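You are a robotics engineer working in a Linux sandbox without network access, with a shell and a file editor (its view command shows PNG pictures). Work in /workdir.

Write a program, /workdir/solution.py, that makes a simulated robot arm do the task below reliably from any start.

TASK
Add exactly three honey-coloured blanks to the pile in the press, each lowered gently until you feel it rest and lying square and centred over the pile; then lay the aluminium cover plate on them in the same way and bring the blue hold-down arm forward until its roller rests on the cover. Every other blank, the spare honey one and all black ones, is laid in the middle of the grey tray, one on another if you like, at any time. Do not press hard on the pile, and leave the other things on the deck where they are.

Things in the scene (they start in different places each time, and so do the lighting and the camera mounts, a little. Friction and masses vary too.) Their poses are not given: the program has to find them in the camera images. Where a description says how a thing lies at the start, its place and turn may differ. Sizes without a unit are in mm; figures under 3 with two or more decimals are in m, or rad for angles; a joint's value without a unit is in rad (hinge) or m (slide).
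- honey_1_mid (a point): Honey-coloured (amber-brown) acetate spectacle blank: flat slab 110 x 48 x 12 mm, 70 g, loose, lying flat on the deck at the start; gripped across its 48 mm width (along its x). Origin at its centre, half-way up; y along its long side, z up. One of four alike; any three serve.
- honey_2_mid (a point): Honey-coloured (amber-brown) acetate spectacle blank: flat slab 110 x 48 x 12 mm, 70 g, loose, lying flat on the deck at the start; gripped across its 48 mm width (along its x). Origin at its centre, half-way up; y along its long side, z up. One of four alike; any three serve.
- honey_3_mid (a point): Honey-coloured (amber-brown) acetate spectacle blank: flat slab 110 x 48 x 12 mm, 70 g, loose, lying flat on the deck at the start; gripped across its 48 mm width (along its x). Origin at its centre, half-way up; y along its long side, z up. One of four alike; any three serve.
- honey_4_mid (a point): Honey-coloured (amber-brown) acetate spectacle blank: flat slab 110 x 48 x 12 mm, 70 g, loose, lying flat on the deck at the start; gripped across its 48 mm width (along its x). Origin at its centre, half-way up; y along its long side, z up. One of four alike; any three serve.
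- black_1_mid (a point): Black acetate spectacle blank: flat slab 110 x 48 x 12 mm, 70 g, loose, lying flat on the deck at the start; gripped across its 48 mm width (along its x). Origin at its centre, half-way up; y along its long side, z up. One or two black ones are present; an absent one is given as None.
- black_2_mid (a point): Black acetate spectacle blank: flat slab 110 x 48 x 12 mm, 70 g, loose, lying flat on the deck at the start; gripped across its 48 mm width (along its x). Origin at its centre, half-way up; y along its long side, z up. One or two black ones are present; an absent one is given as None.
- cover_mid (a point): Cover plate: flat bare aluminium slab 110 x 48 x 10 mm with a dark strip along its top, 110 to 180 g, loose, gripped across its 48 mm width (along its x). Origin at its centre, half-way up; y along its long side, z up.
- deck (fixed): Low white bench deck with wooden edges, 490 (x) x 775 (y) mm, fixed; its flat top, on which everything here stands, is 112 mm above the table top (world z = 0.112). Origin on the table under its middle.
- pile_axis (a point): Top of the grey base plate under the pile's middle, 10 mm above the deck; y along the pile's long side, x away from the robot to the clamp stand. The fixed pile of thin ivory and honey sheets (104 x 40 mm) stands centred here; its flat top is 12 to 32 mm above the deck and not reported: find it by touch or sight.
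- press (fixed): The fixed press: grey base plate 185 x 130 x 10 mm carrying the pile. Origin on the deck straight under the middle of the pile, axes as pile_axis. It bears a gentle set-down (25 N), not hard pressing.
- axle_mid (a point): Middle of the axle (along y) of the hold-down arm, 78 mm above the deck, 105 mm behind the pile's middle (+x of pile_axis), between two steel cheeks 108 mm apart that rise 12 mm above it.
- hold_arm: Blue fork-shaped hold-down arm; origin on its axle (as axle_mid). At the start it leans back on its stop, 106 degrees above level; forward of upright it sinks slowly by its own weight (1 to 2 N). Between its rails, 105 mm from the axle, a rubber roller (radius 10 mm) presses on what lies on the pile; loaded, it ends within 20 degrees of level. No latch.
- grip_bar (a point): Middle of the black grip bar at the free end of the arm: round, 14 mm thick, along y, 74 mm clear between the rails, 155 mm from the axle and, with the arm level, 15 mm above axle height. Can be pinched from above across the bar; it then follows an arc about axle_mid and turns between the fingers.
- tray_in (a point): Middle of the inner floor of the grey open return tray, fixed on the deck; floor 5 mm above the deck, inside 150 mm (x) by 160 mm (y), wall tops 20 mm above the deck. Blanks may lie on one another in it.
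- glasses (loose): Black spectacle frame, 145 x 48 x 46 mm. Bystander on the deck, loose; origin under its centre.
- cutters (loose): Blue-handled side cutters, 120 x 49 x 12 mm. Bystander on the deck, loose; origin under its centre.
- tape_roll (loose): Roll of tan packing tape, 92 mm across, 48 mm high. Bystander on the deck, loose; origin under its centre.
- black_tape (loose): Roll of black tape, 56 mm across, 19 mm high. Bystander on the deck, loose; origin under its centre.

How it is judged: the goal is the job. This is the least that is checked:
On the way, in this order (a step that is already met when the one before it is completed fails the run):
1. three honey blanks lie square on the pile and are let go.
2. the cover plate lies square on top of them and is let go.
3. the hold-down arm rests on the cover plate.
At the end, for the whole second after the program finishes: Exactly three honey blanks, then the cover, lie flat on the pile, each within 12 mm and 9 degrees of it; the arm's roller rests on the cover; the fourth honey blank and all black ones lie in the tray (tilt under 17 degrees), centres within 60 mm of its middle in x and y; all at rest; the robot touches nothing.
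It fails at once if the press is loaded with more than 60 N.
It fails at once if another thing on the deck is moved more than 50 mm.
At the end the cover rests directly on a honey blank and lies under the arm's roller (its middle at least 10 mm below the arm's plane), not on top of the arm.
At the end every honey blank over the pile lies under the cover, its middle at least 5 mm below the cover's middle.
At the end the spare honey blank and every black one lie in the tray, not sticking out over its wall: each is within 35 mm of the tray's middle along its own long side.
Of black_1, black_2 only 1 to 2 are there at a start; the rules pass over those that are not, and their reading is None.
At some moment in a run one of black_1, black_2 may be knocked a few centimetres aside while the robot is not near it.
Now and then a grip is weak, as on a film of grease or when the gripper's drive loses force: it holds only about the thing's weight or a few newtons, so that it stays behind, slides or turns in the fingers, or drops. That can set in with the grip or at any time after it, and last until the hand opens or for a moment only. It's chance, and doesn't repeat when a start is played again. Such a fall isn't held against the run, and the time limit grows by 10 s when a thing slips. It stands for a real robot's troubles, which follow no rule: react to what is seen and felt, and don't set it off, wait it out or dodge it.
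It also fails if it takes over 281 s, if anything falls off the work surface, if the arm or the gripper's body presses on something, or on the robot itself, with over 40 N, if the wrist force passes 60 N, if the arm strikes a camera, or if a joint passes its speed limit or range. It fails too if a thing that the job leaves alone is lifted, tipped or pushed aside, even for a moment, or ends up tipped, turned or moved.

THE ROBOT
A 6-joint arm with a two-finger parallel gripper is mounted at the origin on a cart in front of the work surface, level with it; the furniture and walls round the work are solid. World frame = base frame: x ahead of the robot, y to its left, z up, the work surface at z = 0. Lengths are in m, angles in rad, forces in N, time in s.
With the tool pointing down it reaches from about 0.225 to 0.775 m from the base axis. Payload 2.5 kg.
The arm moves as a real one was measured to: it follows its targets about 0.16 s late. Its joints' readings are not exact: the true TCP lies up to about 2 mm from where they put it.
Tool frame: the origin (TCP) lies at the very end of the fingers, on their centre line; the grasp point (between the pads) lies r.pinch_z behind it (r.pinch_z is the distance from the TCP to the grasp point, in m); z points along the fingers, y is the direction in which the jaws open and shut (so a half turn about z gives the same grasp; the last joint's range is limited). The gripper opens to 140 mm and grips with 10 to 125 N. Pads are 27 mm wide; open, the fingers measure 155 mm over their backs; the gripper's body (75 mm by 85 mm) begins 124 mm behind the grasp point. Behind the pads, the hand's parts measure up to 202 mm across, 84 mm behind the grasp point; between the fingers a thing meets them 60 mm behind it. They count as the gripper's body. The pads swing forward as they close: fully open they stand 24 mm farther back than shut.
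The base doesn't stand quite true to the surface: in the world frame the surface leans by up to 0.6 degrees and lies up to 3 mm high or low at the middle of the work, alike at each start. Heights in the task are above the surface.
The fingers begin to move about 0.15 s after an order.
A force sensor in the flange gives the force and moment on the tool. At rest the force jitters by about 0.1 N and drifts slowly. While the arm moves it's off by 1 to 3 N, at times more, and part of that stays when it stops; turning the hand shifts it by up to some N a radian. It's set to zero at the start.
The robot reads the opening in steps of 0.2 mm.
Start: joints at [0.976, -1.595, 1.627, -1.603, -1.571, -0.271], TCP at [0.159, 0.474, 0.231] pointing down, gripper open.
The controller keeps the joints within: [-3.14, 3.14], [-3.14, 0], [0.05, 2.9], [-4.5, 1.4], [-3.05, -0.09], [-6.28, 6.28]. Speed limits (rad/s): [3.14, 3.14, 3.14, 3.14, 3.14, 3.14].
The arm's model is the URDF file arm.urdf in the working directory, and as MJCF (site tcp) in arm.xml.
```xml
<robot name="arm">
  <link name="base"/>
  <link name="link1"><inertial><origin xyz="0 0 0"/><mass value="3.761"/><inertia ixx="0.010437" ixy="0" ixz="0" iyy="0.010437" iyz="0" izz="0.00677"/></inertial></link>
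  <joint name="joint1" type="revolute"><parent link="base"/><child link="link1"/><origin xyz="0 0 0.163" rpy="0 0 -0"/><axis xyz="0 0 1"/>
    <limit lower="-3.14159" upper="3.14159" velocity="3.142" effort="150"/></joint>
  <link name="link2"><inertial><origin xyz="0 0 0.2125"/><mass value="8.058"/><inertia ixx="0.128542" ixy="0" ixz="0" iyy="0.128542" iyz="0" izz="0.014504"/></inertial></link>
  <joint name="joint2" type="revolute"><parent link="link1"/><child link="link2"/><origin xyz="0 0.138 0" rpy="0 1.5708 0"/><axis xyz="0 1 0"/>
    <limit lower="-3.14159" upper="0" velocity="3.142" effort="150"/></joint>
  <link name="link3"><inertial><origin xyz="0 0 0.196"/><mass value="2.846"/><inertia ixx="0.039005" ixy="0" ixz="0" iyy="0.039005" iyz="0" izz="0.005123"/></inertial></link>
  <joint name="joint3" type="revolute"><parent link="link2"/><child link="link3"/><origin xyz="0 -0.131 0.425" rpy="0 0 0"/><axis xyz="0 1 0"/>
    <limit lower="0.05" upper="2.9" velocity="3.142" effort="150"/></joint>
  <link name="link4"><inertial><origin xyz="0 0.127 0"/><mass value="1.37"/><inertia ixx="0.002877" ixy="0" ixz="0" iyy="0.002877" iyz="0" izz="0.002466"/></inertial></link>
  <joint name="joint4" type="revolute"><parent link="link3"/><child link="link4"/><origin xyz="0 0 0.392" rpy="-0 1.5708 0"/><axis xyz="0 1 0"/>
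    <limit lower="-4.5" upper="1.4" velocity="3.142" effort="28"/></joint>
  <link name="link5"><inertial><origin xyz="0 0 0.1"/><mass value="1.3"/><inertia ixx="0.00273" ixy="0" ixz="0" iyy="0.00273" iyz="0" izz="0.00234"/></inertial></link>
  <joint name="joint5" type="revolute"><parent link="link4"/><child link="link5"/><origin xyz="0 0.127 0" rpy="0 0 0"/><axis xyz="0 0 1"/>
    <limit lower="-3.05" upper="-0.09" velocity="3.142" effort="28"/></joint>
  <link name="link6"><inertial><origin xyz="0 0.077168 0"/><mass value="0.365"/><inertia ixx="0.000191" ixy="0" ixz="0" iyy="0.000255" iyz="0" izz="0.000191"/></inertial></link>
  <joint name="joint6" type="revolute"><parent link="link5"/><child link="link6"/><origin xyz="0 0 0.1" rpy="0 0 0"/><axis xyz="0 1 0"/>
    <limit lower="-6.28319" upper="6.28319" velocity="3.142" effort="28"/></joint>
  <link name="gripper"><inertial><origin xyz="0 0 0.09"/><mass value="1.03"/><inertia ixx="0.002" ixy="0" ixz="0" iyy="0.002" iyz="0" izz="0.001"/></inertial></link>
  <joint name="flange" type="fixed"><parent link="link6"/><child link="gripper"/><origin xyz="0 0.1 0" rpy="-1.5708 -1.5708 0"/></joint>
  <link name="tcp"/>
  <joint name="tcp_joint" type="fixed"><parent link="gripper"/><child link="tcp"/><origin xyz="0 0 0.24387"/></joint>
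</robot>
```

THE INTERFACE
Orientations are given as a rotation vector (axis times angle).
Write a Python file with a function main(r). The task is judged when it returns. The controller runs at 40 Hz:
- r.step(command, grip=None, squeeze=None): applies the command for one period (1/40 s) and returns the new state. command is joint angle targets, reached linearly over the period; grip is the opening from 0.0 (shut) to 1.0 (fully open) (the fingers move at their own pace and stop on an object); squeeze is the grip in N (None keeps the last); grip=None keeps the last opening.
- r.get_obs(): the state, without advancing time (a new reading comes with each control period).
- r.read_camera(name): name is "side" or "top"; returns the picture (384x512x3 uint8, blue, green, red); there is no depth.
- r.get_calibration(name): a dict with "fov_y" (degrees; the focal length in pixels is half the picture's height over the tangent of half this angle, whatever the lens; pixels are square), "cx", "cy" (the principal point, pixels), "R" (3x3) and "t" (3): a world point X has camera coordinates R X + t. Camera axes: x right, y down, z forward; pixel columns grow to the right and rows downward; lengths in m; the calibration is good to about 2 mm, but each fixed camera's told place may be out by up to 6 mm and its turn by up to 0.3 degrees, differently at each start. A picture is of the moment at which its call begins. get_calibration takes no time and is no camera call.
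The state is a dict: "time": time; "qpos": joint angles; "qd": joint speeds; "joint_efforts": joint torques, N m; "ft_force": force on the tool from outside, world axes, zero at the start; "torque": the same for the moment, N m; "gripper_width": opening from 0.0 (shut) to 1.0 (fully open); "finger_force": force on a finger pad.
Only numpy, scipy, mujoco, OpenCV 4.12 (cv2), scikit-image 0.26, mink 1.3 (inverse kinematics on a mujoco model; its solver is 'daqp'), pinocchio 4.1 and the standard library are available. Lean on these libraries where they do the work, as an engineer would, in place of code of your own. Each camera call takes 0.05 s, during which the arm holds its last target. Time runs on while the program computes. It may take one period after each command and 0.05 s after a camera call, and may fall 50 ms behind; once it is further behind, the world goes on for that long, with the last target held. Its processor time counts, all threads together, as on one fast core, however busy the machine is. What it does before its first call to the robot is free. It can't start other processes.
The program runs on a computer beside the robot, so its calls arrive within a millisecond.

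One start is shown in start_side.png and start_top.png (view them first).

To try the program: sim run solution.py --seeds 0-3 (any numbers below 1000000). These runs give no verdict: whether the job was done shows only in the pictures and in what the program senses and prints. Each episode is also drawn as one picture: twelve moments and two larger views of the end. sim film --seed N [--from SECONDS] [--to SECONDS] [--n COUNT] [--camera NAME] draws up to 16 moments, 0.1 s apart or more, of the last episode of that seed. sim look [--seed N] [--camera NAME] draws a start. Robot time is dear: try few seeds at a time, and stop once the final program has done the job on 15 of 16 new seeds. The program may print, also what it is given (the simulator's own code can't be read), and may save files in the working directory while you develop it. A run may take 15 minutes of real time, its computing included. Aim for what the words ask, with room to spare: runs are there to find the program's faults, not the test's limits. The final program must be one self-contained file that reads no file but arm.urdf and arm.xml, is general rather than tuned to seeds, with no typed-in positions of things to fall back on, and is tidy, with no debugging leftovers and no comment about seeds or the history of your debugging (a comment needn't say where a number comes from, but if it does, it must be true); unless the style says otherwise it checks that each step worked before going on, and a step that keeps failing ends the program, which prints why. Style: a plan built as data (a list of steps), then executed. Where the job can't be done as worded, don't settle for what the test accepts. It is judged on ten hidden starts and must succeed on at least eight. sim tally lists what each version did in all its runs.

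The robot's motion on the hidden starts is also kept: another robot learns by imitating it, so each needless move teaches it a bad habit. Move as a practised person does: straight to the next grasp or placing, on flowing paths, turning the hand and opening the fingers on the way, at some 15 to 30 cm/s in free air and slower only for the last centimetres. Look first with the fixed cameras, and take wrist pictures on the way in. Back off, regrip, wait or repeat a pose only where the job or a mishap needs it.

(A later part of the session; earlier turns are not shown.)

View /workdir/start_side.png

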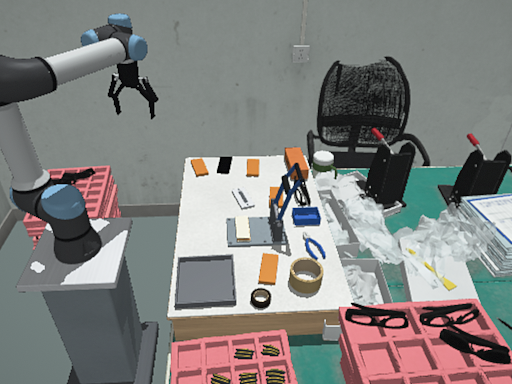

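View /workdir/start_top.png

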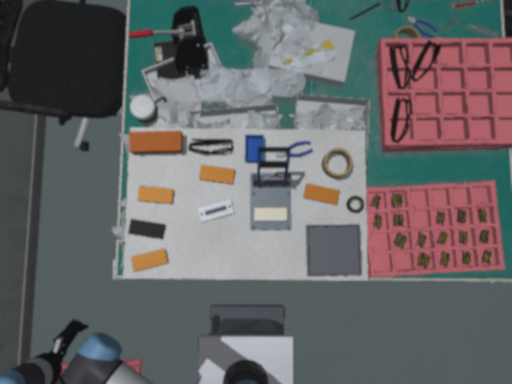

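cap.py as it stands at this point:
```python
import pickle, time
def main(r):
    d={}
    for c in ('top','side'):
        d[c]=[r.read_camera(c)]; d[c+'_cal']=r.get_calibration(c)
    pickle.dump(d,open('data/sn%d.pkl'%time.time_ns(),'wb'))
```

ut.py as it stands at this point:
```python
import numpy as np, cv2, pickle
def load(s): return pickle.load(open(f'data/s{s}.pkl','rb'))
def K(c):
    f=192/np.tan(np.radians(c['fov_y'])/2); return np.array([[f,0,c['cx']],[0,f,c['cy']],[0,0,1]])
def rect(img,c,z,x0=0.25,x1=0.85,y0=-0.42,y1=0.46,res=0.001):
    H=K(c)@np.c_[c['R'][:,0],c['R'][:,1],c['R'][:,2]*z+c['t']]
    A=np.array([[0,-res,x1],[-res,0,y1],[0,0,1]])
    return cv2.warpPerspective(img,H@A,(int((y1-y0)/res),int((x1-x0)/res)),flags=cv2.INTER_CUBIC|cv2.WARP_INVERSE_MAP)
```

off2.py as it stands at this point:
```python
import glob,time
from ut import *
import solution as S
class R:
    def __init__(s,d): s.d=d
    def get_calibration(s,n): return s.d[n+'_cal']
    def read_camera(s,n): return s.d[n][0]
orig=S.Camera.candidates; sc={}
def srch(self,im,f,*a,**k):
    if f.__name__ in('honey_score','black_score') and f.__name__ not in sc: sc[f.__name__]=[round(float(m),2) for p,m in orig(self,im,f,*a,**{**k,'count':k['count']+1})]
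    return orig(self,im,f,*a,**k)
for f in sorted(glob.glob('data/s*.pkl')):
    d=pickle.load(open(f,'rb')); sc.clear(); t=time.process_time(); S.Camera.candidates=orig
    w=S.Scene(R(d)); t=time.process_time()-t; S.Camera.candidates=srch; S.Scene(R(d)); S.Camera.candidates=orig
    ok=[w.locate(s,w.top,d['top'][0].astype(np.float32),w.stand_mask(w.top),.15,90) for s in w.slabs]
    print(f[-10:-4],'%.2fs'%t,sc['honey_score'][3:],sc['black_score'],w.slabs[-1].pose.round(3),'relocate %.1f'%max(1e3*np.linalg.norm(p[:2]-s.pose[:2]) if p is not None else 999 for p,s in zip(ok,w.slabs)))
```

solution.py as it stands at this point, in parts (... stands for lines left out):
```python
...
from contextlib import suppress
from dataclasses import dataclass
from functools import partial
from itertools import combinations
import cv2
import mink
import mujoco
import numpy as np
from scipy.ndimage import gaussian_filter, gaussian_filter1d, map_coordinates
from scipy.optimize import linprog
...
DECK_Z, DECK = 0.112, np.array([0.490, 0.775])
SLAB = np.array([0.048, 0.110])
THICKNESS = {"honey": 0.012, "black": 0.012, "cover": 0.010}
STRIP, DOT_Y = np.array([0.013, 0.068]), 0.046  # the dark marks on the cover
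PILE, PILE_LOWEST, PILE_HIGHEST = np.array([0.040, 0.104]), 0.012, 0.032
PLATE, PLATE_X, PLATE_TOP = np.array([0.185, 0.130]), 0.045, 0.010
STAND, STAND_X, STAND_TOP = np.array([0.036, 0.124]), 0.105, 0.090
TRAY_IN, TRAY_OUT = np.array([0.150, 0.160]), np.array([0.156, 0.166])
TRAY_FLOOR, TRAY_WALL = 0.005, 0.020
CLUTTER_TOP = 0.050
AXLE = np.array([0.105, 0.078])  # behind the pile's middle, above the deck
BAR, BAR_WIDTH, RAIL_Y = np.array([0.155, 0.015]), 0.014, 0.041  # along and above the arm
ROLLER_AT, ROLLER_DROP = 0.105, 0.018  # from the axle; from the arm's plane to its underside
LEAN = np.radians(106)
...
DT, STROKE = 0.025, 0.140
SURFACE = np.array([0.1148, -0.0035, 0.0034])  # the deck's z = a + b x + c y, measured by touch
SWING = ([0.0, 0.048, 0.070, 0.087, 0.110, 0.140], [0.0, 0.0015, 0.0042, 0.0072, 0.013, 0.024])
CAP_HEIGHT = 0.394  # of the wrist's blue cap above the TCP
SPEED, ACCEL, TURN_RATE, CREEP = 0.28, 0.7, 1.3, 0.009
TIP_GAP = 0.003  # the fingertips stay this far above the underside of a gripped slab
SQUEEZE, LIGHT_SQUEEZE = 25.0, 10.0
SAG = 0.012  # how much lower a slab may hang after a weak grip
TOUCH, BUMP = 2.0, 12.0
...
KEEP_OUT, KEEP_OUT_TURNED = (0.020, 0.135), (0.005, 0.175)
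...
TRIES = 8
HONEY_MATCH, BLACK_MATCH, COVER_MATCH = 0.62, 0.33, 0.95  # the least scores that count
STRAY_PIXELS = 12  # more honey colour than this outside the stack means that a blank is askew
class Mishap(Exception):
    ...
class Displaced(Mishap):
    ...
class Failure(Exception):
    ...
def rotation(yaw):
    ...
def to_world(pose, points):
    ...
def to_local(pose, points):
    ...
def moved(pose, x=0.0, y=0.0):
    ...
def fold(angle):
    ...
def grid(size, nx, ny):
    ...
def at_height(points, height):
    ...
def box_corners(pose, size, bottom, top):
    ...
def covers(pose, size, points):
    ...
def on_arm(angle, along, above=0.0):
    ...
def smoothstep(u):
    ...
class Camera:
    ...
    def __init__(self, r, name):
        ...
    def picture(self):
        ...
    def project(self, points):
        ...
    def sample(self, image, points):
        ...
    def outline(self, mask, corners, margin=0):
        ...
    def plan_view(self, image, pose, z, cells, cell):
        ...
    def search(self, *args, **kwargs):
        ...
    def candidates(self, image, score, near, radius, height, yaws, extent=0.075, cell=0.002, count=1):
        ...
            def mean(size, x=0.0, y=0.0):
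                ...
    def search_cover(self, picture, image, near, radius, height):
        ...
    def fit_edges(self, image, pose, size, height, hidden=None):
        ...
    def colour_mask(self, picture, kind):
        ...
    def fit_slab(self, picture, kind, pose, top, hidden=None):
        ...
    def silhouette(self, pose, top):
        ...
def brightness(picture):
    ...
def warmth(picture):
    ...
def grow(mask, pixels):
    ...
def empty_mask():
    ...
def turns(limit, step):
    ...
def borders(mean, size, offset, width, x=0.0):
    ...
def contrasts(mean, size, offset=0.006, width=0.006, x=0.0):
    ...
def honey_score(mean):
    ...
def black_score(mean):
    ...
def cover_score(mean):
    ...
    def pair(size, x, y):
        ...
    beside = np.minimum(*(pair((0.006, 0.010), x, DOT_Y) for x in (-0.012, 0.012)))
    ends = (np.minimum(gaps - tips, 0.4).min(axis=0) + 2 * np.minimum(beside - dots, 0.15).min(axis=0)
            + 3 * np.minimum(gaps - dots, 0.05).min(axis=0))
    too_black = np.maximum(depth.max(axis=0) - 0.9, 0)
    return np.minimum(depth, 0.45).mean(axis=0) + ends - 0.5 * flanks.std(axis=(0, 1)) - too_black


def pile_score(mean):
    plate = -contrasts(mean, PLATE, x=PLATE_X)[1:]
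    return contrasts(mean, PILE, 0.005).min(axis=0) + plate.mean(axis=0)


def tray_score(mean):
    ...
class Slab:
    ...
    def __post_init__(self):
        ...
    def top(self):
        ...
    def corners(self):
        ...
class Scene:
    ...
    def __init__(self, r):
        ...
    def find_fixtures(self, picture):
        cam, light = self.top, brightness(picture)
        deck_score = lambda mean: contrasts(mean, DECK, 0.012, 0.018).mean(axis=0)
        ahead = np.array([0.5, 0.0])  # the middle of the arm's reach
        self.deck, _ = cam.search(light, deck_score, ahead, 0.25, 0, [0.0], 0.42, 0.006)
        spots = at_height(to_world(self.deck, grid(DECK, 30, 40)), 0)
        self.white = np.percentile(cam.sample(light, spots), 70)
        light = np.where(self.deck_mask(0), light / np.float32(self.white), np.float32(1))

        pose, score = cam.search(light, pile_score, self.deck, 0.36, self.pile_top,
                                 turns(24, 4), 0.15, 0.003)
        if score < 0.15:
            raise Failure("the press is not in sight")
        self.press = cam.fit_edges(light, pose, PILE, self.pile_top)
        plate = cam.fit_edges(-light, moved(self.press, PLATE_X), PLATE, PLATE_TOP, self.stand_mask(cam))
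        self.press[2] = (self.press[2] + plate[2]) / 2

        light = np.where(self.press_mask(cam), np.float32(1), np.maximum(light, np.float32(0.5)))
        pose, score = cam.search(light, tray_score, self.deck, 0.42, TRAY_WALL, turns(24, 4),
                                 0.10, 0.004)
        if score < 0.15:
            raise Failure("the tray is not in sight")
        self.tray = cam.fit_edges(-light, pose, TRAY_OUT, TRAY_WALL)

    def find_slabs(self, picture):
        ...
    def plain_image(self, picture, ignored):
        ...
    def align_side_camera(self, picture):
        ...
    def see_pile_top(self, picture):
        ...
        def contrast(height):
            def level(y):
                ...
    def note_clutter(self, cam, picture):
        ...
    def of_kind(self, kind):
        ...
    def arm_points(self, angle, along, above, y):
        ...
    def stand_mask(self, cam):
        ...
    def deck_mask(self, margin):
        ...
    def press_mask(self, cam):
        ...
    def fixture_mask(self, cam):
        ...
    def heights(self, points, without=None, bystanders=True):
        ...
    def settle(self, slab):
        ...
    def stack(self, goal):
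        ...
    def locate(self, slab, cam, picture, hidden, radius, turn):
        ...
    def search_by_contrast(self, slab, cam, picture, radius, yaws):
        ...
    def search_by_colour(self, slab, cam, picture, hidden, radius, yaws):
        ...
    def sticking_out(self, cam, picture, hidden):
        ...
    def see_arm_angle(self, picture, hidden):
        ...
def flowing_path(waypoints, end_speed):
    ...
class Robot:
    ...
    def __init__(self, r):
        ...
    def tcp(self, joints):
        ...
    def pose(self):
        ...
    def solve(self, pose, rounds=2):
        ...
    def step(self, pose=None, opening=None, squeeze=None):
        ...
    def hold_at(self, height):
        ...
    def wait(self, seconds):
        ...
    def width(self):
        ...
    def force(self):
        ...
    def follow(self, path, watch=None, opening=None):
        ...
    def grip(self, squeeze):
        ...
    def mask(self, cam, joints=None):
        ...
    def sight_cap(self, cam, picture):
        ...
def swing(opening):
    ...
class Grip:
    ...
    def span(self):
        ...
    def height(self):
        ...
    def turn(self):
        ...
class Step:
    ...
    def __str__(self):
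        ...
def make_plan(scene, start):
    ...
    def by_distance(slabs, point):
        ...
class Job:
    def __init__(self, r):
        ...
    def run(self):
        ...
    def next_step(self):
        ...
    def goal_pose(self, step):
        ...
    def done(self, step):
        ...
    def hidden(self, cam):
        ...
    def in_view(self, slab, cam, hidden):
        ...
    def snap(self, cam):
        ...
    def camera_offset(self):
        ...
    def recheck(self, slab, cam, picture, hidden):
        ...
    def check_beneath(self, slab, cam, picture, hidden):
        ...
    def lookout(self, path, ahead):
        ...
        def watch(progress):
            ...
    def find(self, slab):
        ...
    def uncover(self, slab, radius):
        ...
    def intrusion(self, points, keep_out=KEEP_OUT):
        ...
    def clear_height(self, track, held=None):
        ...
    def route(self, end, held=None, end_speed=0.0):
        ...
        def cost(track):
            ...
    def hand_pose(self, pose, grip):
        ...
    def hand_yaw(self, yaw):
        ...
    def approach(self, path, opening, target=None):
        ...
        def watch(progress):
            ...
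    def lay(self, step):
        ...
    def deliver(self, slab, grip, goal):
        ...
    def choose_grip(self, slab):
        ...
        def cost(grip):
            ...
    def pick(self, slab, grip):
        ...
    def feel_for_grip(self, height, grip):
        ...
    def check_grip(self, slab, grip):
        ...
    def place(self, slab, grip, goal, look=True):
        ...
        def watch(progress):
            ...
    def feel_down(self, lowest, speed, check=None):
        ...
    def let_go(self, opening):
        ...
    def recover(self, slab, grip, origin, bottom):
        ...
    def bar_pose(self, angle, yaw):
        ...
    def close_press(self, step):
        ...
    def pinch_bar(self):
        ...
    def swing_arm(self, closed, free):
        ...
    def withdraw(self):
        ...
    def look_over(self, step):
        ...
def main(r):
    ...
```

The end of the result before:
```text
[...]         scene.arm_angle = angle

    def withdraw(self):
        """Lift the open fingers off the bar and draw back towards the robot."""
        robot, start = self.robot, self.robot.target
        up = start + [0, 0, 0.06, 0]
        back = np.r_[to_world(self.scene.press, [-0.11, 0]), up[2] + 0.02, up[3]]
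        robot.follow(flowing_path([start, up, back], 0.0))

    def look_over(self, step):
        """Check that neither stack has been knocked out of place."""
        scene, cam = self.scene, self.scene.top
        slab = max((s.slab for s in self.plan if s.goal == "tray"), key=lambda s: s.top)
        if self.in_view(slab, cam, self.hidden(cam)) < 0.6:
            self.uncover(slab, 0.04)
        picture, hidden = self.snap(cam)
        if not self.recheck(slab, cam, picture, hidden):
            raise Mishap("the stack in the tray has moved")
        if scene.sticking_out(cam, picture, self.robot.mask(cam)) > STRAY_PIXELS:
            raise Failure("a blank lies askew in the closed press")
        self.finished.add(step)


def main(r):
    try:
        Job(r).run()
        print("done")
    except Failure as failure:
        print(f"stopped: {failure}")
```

```bash
cd /workdir && mkdir -p data/old && sim run cap.py --seeds 204-205 | tail -3; ls -t data/sn*.pkl | head -2
cat > off5.py <<'E'
import glob,sys
from ut import *
import solution as S
class R:
    def __init__(s,d): s.d=d
    def get_calibration(s,n): return s.d[n+'_cal']
    def read_camera(s,n): return s.d[n][0]
for f in sorted(glob.glob('data/s*.pkl')):
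    d=pickle.load(open(f,'rb'))
    w=S.Scene.__new__(S.Scene)
    try: w.__init__(R(d)); e=''
    except S.Failure as x: e=str(x)
    print(f[-10:-4],w.deck.round(3),round(w.white),w.press.round(3),w.tray.round(3),e)
E
python3 off5.py
```

```text
seed 205: ran (1.4 s)
  peaks (forces smoothed over 0.04 s; joint_speed as a share of its limit): {'wrist_N': 0.03, 'joint_speed': 0.0}
2 run
data/sn1799226752575038062.pkl
data/sn1799226752572511980.pkl
ata/s0 [0.596 0.    0.   ] 184 [ 0.422 -0.084 -0.101] [ 0.45  -0.266 -0.091] 
ata/s1 [0.584 0.006 0.   ] 196 [ 0.536 -0.012  0.089] [ 0.448 -0.226  0.056] 
ta/s10 [0.59 0.   0.  ] 193 [ 0.482 -0.041 -0.073] [ 0.448 -0.252  0.056] 
ta/s11 [0.584 0.    0.   ] 187 [ 0.512 -0.011 -0.09 ] [ 0.501 -0.219 -0.044] 
ata/s2 [0.596 0.    0.   ] 202 [ 0.444 -0.06  -0.081] [ 0.443 -0.264  0.027] 
ata/s3 [ 0.59  -0.006  0.   ] 183 [ 0.417 -0.088  0.021] [ 0.438 -0.285 -0.003] 
ata/s4 [0.584 0.    0.   ] 198 [ 0.487 -0.021 -0.085] [ 0.44  -0.236  0.056] 
ata/s5 [0.59 0.   0.  ] 198 [ 0.427  0.015 -0.048] [ 0.489 -0.183  0.09 ] 
ata/s6 [0.59 0.   0.  ] 172 [ 0.497 -0.041 -0.018] [ 0.432 -0.24   0.101] 
ata/s7 [0.596 0.    0.   ] 172 [ 0.465 -0.004 -0.051] [ 0.452 -0.273 -0.003] 
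ata/s8 [0.59 0.   0.  ] 197 [ 0.545 -0.006  0.056] [ 0.449 -0.232 -0.066] 
ata/s9 [0.596 0.    0.   ] 193 [ 0.543 -0.05   0.048] [ 0.447 -0.265  0.063] 
887862 [0.596 0.006 0.   ] 195 [ 0.443 -0.039 -0.037] [ 0.449 -0.254  0.004] 
312994 [ 0.59  -0.012  0.   ] 194 [ 0.512 -0.049 -0.088] [ 0.475 -0.232  0.004] 
225690 [0.59  0.012 0.   ] 197 [ 0.545 -0.026  0.073] [ 0.442 -0.227  0.083] 
183351 [0.59 0.   0.  ] 197 [ 0.423 -0.043  0.017] [ 0.45  -0.237 -0.091] 
046820 [0.584 0.    0.   ] 206 [ 0.517 -0.025 -0.075] [ 0.45  -0.22   0.068] 
305394 [ 0.59  -0.006  0.   ] 178 [ 0.499 -0.083 -0.012] [ 0.454 -0.268 -0.068] 
937616 [0.596 0.012 0.   ] 202 [ 0.555 -0.007  0.005] [ 0.45  -0.198 -0.061] 
746957 [ 0.59  -0.006  0.   ] 178 [ 0.476 -0.064  0.048] [ 0.453 -0.248 -0.079] 
096358 [ 0.578 -0.006  0.   ] 173 [ 0.481 -0.06   0.007] [ 0.432 -0.258  0.029] 
224809 [ 0.59  -0.006  0.   ] 176 [ 0.482 -0.033 -0.025] [ 0.442 -0.253 -0.072] 
452725 [ 0.59  -0.012  0.   ] 192 [ 0.502 -0.006 -0.032] [ 0.451 -0.227 -0.066] 
806713 [ 0.59  -0.006  0.   ] 190 [ 0.479 -0.032  0.027] [ 0.458 -0.238 -0.018] 
154652 [0.596 0.    0.   ] 184 [ 0.436 -0.004  0.022] [ 0.463 -0.224 -0.075] 
854258 [0.59  0.006 0.   ] 177 [ 0.422 -0.003 -0.097] [ 0.463 -0.213  0.063] 
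798241 [ 0.584 -0.006  0.   ] 188 [ 0.507 -0.049  0.05 ] [ 0.425 -0.272 -0.07 ] 
413583 [ 0.59  -0.006  0.   ] 189 [ 0.526 -0.009  0.063] [ 0.451 -0.241 -0.074] 
292972 [0.59 0.   0.  ] 190 [0.509 0.008 0.082] [ 0.45  -0.223  0.076] 
228027 [0.584 0.006 0.   ] 206 [ 0.477 -0.038 -0.031] [ 0.439 -0.235  0.075] 
048816 [0.584 0.    0.   ] 170 [ 0.429 -0.006 -0.06 ] [ 0.439 -0.214 -0.007] 
773131 [0.59  0.006 0.   ] 200 [ 0.516 -0.019 -0.072] [ 0.43  -0.229  0.081] 
732562 [ 0.59  -0.012  0.   ] 200 [ 0.544 -0.041  0.032] [ 0.428 -0.258 -0.081] 
486423 [ 0.584 -0.006  0.   ] 184 [0.47  0.007 0.014] [ 0.436 -0.259 -0.01 ] 
562915 [ 0.584 -0.006  0.   ] 174 [ 0.446 -0.018 -0.059] [ 0.435 -0.256 -0.066] 
461584 [0.596 0.006 0.   ] 185 [ 0.545 -0.031 -0.061] [ 0.465 -0.246 -0.057] 
511980 [0.26 0.   0.  ] 125 [ 0.404 -0.26   0.071] [-0.058  0.132 -0.002] only 1 honey blanks are in sight
038062 [0.272 0.    0.   ] 130 [ 0.499 -0.014 -0.05 ] [-0.036 -0.129  0.027] only 2 honey blanks are in sight
```

```bash
cd /workdir && sim run cap.py --seeds 400-439 | tail -1
cat > off6.py <<'E'
import glob,sys
from ut import *
import solution as S
from solution import *
class R:
    def __init__(s,d): s.d=d
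    def get_calibration(s,n): return s.d[n+'_cal']
    def read_camera(s,n): return s.d[n][0]
V={'old':(brightness,lambda m: contrasts(m, DECK, 0.012, 0.018).mean(axis=0)),
'min':(lambda p:p.min(axis=2),lambda m: contrasts(m, DECK, 0.012, 0.018).mean(axis=0)),
'min+in':(lambda p:p.min(axis=2),lambda m: m(DECK)+contrasts(m, DECK, 0.012, 0.018).mean(axis=0)),
'br+in':(brightness,lambda m: m(DECK)+contrasts(m, DECK, 0.012, 0.018).mean(axis=0)),
'min+2in':(lambda p:p.min(axis=2),lambda m: 2*m(DECK)+contrasts(m, DECK, 0.012, 0.018).mean(axis=0)),
}
res={k:[] for k in V}
for f in sorted(glob.glob('data/s*.pkl')):
    d=pickle.load(open(f,'rb')); cam=Camera(R(d),'top'); p=cam.picture()
    for k,(im,sc) in V.items():
        c=cam.candidates(np.ascontiguousarray(im(p)),sc,np.array([.5,0]),.25,0,[0.],.42,.006,count=4)
        t=[(m,q) for q,m in c if np.linalg.norm(q[:2]-[.59,0])<.03]; o=[m for q,m in c if np.linalg.norm(q[:2]-[.59,0])>=.03]
        res[k].append((t[0][0]-o[0],*t[0][1][:2]) if t else (-99,.59,0))
for k,v in res.items():
    v=np.array(v); print(k,np.sort(v[:,0])[:6].round(1),np.median(v[:,0]).round(1),v[:,1:].min(0).round(3),v[:,1:].max(0).round(3))
E
python3 off6.py
```

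```text
40 run
old [-1.6 -0.4  0.3  1.   6.2  6.3] 13.4 [ 0.578 -0.012] [0.602 0.012]
min [3.6 4.2 5.4 6.6 8.8 9.9] 18.9 [ 0.578 -0.012] [0.602 0.012]
min+in [ 2.3  6.1  7.7 11.9 12.9 15.1] 25.4 [ 0.578 -0.012] [0.602 0.012]
br+in [ 1.7  3.5  5.   9.9 10.  10. ] 17.3 [ 0.578 -0.012] [0.602 0.012]
min+2in [-2.2  2.1  8.4 11.5 16.9 17.9] 28.4 [ 0.578 -0.012] [0.602 0.012]
```

```bash
cd /workdir && python3 - <<'E'
s=open('off6.py').read()
s=s.replace("np.array([.5,0]),.25","np.array([.5,0]),.15").replace("res[k].append((t[0][0]-o[0],*t[0][1][:2])","res[k].append((t[0][0]-o[0],*t[0][1][:2],*[q for q,m in c if np.linalg.norm(q[:2]-[.59,0])>=.03][0][:2])")
s=s.replace("v[:,1:].max(0).round(3))","v[:,1:].max(0).round(3),v[np.argsort(v[:,0])[:3],3:].round(2).tolist())")
open('off6.py','w').write(s)
E
python3 off6.py
```

```text
old [2.6 3.5 4.1 7.6 8.6 8.9] 13.8 [ 0.578 -0.012  0.578 -0.096] [0.602 0.012 0.638 0.12 ] [[0.64, 0.0], [0.59, -0.09], [0.59, 0.07]]
min [ 3.6  4.2  6.   6.6 10.3 11.8] 18.9 [ 0.578 -0.012  0.476 -0.12 ] [0.602 0.012 0.644 0.012] [[0.5, 0.01], [0.51, 0.0], [0.51, 0.0]]
min+in [ 7.7  9.   9.9 11.9 15.1 15.1] 25.8 [ 0.578 -0.012  0.482 -0.012] [0.602 0.012 0.65  0.054] [[0.51, 0.0], [0.64, 0.01], [0.51, 0.0]]
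br+in [ 1.7  3.5  5.   9.9 10.  10. ] 17.3 [ 0.578 -0.012  0.578 -0.096] [0.602 0.012 0.644 0.114] [[0.64, 0.0], [0.59, -0.09], [0.59, -0.08]]
min+2in [ 6.7 11.2 13.5 14.4 17.2 17.9] 29.8 [ 0.578 -0.012  0.494 -0.012] [0.602 0.012 0.65  0.06 ] [[0.64, 0.01], [0.51, 0.0], [0.65, 0.0]]
```

```bash
cd /workdir && python3 - <<'E'
s=open('off6.py').read()
a=s.index("V={");b=s.index("res={")
s=s[:a]+'''C=lambda m: contrasts(m, DECK, 0.012, 0.018).mean(axis=0)
L=lambda p:100*np.log(p.min(axis=2)+10)
def clipd(p,lo,hi):
    m=p.min(axis=2); w=np.percentile(m,97); return 100*np.clip((m/w-lo)/(hi-lo),0,1).astype(np.float32)
V={'log':(L,C),'log+in':(L,lambda m:m(DECK)+C(m)),'log+2in':(L,lambda m:2*m(DECK)+C(m)),
'minC':(lambda p:p.min(axis=2),lambda m: m(DECK)+C(m)+contrasts(m, DECK, 0.012, 0.018).min(axis=0)*.5),
'minC2':(lambda p:p.min(axis=2),lambda m: 2*m(DECK)+C(m)+contrasts(m, DECK, 0.012, 0.018).min(axis=0)*.5),
'wide':(lambda p:p.min(axis=2),lambda m: 2*m(DECK)+contrasts(m, DECK, 0.018, 0.030).mean(axis=0)),
'clip':(lambda p:clipd(p,.45,.7),lambda m:m(DECK)+C(m)),
'clip2':(lambda p:clipd(p,.5,.9),lambda m:2*m(DECK)+C(m)),
}
'''+s[b:].replace(".42,.006",".43,.006")
open('off6.py','w').write(s)
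E
python3 off6.py
```

```text
log [1.3 1.3 1.6 1.7 4.4 4.6] 12.0 [ 0.578 -0.012  0.476 -0.12 ] [0.602 0.012 0.65  0.012] [[0.51, 0.0], [0.51, 0.0], [0.51, 0.01]]
log+in [3.1 3.2 4.3 4.8 7.1 7.9] 16.2 [ 0.578 -0.012  0.488 -0.012] [0.602 0.012 0.65  0.012] [[0.51, 0.0], [0.51, 0.0], [0.51, 0.0]]
log+2in [3.8 4.9 5.2 6.8 7.8 9.5] 19.2 [ 0.578 -0.012  0.494 -0.012] [0.602 0.012 0.65  0.012] [[0.65, 0.0], [0.51, 0.0], [0.51, 0.0]]
minC [-0.2  4.1  9.7  9.7 12.2 14.2] 34.0 [ 0.578 -0.012  0.488 -0.012] [0.602 0.012 0.65  0.054] [[0.51, 0.0], [0.51, -0.01], [0.51, 0.01]]
minC2 [ 3.3  8.1 11.4 13.7 15.  18.9] 39.6 [ 0.578 -0.012  0.494 -0.012] [0.602 0.012 0.65  0.054] [[0.51, 0.0], [0.51, -0.01], [0.65, 0.0]]
wide [ 3.4  8.9  9.6 10.1 10.5 10.9] 27.0 [ 0.578 -0.006  0.488 -0.006] [0.602 0.018 0.65  0.054] [[0.64, 0.01], [0.51, 0.0], [0.65, 0.0]]
clip [ 8.9  9.1  9.3  9.7 11.3 11.6] 17.9 [ 0.578 -0.012  0.494 -0.012] [0.596 0.012 0.65  0.012] [[0.65, 0.0], [0.64, -0.01], [0.51, -0.01]]
clip2 [ 6.7 14.5 15.  16.1 16.7 17.7] 29.6 [ 0.578 -0.012  0.53  -0.072] [0.602 0.012 0.65  0.06 ] [[0.64, 0.01], [0.65, 0.0], [0.65, 0.0]]
```

```bash
cd /workdir && python3 - <<'E'
s=open('solution.py').read()
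old=s[s.index("        deck_score = lambda mean"):s.index("        spots = at_height(to_world(self.deck, grid(DECK, 30, 40)), 0)")]
new='''        pale = picture.min(axis=2)
        pale = np.clip(pale / np.float32(np.percentile(pale, 97)), 0.45, 0.7) * 400
        ahead = np.array([0.5, 0.0])  # the middle of the arm's reach
        self.deck, _ = cam.search(pale, deck_score, ahead, 0.18, 0, [0.0], 0.42, 0.006)
'''
s=s.replace(old,new)
s=s.replace('''def pile_score(mean):''','''def deck_score(mean):
    return mean(DECK) + contrasts(mean, DECK, 0.012, 0.018).mean(axis=0)


def pile_score(mean):''')
open('solution.py','w').write(s)
E
python3 off5.py | awk '{print}' | grep -c . ; python3 off5.py | tail -42; python3 off2.py | tail -42
```

```text
78
511980 [0.59 0.   0.  ] 170 [ 0.492 -0.049 -0.064] [ 0.444 -0.278  0.071] 
038062 [ 0.596 -0.006  0.   ] 190 [ 0.502 -0.014 -0.056] [ 0.444 -0.269 -0.056] 
536391 [0.596 0.    0.   ] 198 [ 0.521 -0.008 -0.021] [ 0.467 -0.254 -0.092] 
840559 [0.59 0.   0.  ] 188 [ 0.492 -0.035  0.073] [ 0.474 -0.224  0.077] 
425262 [0.584 0.006 0.   ] 173 [ 0.476  0.027 -0.041] [ 0.494 -0.209  0.059] 
802988 [ 0.59  -0.006  0.   ] 168 [ 0.51  -0.007  0.078] [ 0.451 -0.205  0.053] 
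731321 [ 0.59  -0.012  0.   ] 183 [ 0.513 -0.041  0.077] [ 0.47  -0.226 -0.015] 
943897 [0.59 0.   0.  ] 180 [ 0.488 -0.05   0.005] [ 0.432 -0.227  0.012] 
599395 [0.596 0.    0.   ] 201 [0.52  0.003 0.005] [ 0.508 -0.189  0.016] 
917111 [0.59 0.   0.  ] 175 [ 0.483 -0.056  0.001] [ 0.443 -0.26  -0.   ] 
454852 [ 0.584 -0.006  0.   ] 187 [ 0.528 -0.011 -0.095] [ 0.448 -0.287 -0.068] 
393268 [0.584 0.    0.   ] 181 [ 0.445 -0.022  0.071] [ 0.451 -0.22   0.004] 
142160 [0.59  0.012 0.   ] 189 [ 0.493  0.004 -0.008] [ 0.434 -0.23  -0.063] 
775455 [0.584 0.006 0.   ] 197 [0.55  0.018 0.049] [ 0.44  -0.246  0.042] 
201918 [0.59  0.006 0.   ] 190 [ 0.517 -0.056 -0.075] [ 0.442 -0.24   0.063] 
104222 [0.596 0.006 0.   ] 190 [ 0.48  -0.03  -0.089] [ 0.459 -0.236  0.072] 
928350 [0.59 0.   0.  ] 181 [ 0.497 -0.027  0.005] [ 0.423 -0.268 -0.015] 
792669 [0.596 0.    0.   ] 201 [ 0.553 -0.072  0.011] [ 0.437 -0.25  -0.085] 
467320 [ 0.59  -0.006  0.   ] 184 [ 0.488 -0.016  0.017] [ 0.436 -0.211  0.006] 
093709 [0.59  0.006 0.   ] 190 [ 0.479 -0.043 -0.021] [ 0.445 -0.252  0.043] 
464852 [0.59  0.006 0.   ] 203 [ 0.49   0.005 -0.043] [ 0.56  -0.193  0.043] 
616935 [0.596 0.    0.   ] 178 [ 0.545 -0.058 -0.068] [ 0.458 -0.261 -0.026] 
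095501 [0.59 0.   0.  ] 185 [ 0.437 -0.043 -0.026] [ 0.436 -0.236  0.042] 
044769 [0.584 0.    0.   ] 177 [ 0.42  -0.071  0.073] [ 0.444 -0.265  0.001] 
003091 [0.584 0.    0.   ] 163 [ 0.419 -0.028 -0.048] [ 0.455 -0.248  0.003] 
338846 [0.59 0.   0.  ] 183 [ 0.437 -0.061  0.01 ] [ 0.445 -0.266 -0.063] 
943912 [0.596 0.006 0.   ] 184 [ 0.551 -0.019  0.061] [ 0.47  -0.22   0.071] 
068674 [0.596 0.006 0.   ] 190 [ 0.475 -0.01   0.046] [ 0.459 -0.201 -0.058] 
699218 [0.59 0.   0.  ] 166 [ 0.431 -0.01  -0.037] [ 0.481 -0.221  0.048] 
847981 [0.59 0.   0.  ] 155 [ 0.465 -0.004  0.031] [ 0.444 -0.248 -0.079] 
800726 [ 0.578 -0.006  0.   ] 200 [ 0.49  -0.026 -0.039] [ 0.424 -0.264 -0.027] 
362677 [0.59  0.006 0.   ] 193 [0.556 0.007 0.081] [ 0.442 -0.262 -0.01 ] 
461704 [0.59  0.006 0.   ] 197 [ 0.503 -0.039  0.06 ] [ 0.45  -0.242  0.066] 
155633 [0.59 0.   0.  ] 179 [0.533 0.005 0.018] [ 0.468 -0.216  0.095] 
374589 [0.578 0.006 0.   ] 191 [0.522 0.013 0.04 ] [ 0.486 -0.2   -0.01 ] 
868620 [0.59  0.006 0.   ] 199 [ 0.478 -0.006  0.061] [ 0.45  -0.265 -0.054] 
013325 [0.59 0.   0.  ] 174 [ 0.486 -0.019 -0.005] [ 0.431 -0.239  0.05 ] 
332740 [0.59  0.006 0.   ] 172 [ 0.538 -0.015  0.003] [ 0.468 -0.215 -0.07 ] 
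921179 [0.596 0.    0.   ] 183 [ 0.526 -0.009  0.084] [ 0.452 -0.277  0.001] 
696803 [0.59 0.   0.  ] 184 [ 0.492 -0.012  0.086] [ 0.458 -0.197 -0.   ] 
240823 [ 0.596 -0.006  0.   ] 191 [ 0.452 -0.022  0.069] [ 0.535 -0.208  0.072] 
173641 [0.59 0.   0.  ] 191 [ 0.507 -0.025  0.023] [ 0.434 -0.245 -0.021] 
511980 0.94s [0.85, 0.52] [1.43, 0.17, 0.14] [ 0.395  0.318 -0.175] relocate 0.6
038062 0.97s [0.84, 0.5] [1.67, 1.58, 0.17] [0.633 0.175 0.047] relocate 0.3
536391 1.00s [0.87, 0.51] [1.52, 1.48, 0.15] [ 0.394  0.17  -0.108] relocate 0.5
840559 1.12s [0.8, 0.57] [0.73, 0.06, 0.05] [0.507 0.316 0.146] relocate 0.1
425262 1.13s [0.84, 0.51] [1.12, 0.92, 0.11] [ 0.392  0.187 -0.173] relocate 0.2
802988 1.08s [0.84, 0.5] [0.88, 0.81, 0.03] [ 0.631 -0.223  0.12 ] relocate 0.1
731321 0.95s [0.84, 0.52] [1.35, 0.06, 0.01] [ 0.635 -0.232 -0.157] relocate 0.7
943897 1.00s [0.85, 0.52] [1.13, 0.05, -0.0] [ 0.539  0.253 -0.043] relocate 0.4
599395 0.97s [0.86, 0.5] [1.37, 0.04, 0.01] [ 0.691 -0.175  0.055] relocate 0.3
917111 0.77s [0.83, 0.49] [1.12, 0.03, 0.0] [ 0.626  0.179 -0.035] relocate 0.0
454852 0.93s [0.84, 0.41] [1.03, 0.1, 0.01] [0.55  0.145 0.162] relocate 0.3
393268 0.87s [0.85, 0.5] [1.36, 0.1, 0.05] [ 0.659 -0.168  0.153] relocate 0.9
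142160 0.91s [0.86, 0.5] [1.33, 0.05, 0.02] [ 0.631  0.321 -0.111] relocate 0.3
775455 0.92s [0.85, 0.51] [1.65, 0.13, 0.06] [ 0.39   0.309 -0.109] relocate 0.2
201918 0.89s [0.86, 0.43] [1.44, 0.04, 0.01] [0.622 0.091 0.042] relocate 0.4
104222 0.88s [0.85, 0.52] [1.22, 0.01, 0.0] [ 0.516  0.135 -0.195] relocate 0.2
928350 0.86s [0.83, 0.51] [0.95, 0.79, 0.03] [0.63  0.317 0.068] relocate 0.0
792669 0.84s [0.74, 0.5] [1.12, 1.03, 0.05] [0.489 0.309 0.053] relocate 0.5
467320 0.85s [0.85, 0.41] [1.09, 0.05, 0.0] [ 0.491  0.144 -0.095] relocate 0.2
093709 0.96s [0.87, 0.51] [0.9, 0.11, 0.1] [ 0.591 -0.227 -0.011] relocate 0.2
464852 1.04s [0.86, 0.52] [1.24, 0.03, 0.03] [ 0.624  0.156 -0.12 ] relocate 0.2
616935 1.01s [0.86, 0.51] [0.74, 0.09, 0.09] [ 0.472  0.306 -0.059] relocate 0.1
095501 0.94s [0.86, 0.41] [1.42, 1.25, 0.04] [0.627 0.308 0.235] relocate 0.6
044769 0.92s [0.86, 0.51] [1.41, 1.36, 0.05] [0.394 0.311 0.031] relocate 0.2
003091 0.88s [0.85, 0.49] [1.27, 0.04, 0.01] [0.643 0.186 0.347] relocate 0.0
338846 0.91s [0.85, 0.49] [0.93, 0.07, 0.06] [ 0.653 -0.176  0.058] relocate 0.1
943912 0.91s [0.86, 0.53] [1.42, 0.04, 0.04] [ 0.652 -0.236 -0.437] relocate 0.2
068674 0.96s [0.86, 0.52] [1.02, 0.74, 0.08] [0.579 0.149 0.008] relocate 0.3
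699218 0.93s [0.84, 0.51] [0.83, 0.03, 0.02] [0.611 0.168 0.016] relocate 0.1
847981 0.97s [0.87, 0.42] [1.3, 0.07, 0.02] [ 0.537  0.221 -0.016] relocate 0.3
800726 1.27s [0.86, 0.43] [1.34, 1.32, 0.07] [ 0.622  0.173 -0.089] relocate 0.2
362677 1.10s [0.84, 0.5] [1.01, 0.97, 0.03] [0.493 0.161 0.212] relocate 0.2
461704 1.00s [0.87, 0.53] [1.24, 1.02, 0.12] [ 0.621 -0.217 -0.318] relocate 0.5
155633 1.03s [0.87, 0.51] [1.21, 1.19, 0.03] [0.667 0.165 0.138] relocate 0.4
374589 1.10s [0.83, 0.51] [0.81, 0.04, 0.0] [ 0.636  0.312 -0.207] relocate 0.2
868620 1.11s [0.87, 0.43] [1.48, 1.26, 0.06] [ 0.397  0.313 -0.117] relocate 0.2
013325 1.08s [0.85, 0.51] [1.62, 0.56, 0.07] [0.505 0.182 0.143] relocate 0.5
332740 0.89s [0.86, 0.5] [1.5, 0.06, 0.03] [ 0.515  0.302 -0.01 ] relocate 0.2
921179 0.79s [0.85, 0.51] [0.89, 0.05, 0.03] [ 0.386  0.319 -0.048] relocate 0.1
696803 0.83s [0.86, 0.5] [0.95, 0.05, 0.01] [ 0.631  0.314 -0.07 ] relocate 0.3
240823 0.90s [0.86, 0.52] [1.13, 0.02, 0.01] [0.546 0.141 0.218] relocate 0.2
173641 0.87s [0.84, 0.38] [1.62, 1.43, 0.13] [0.629 0.179 0.185] relocate 0.3
```

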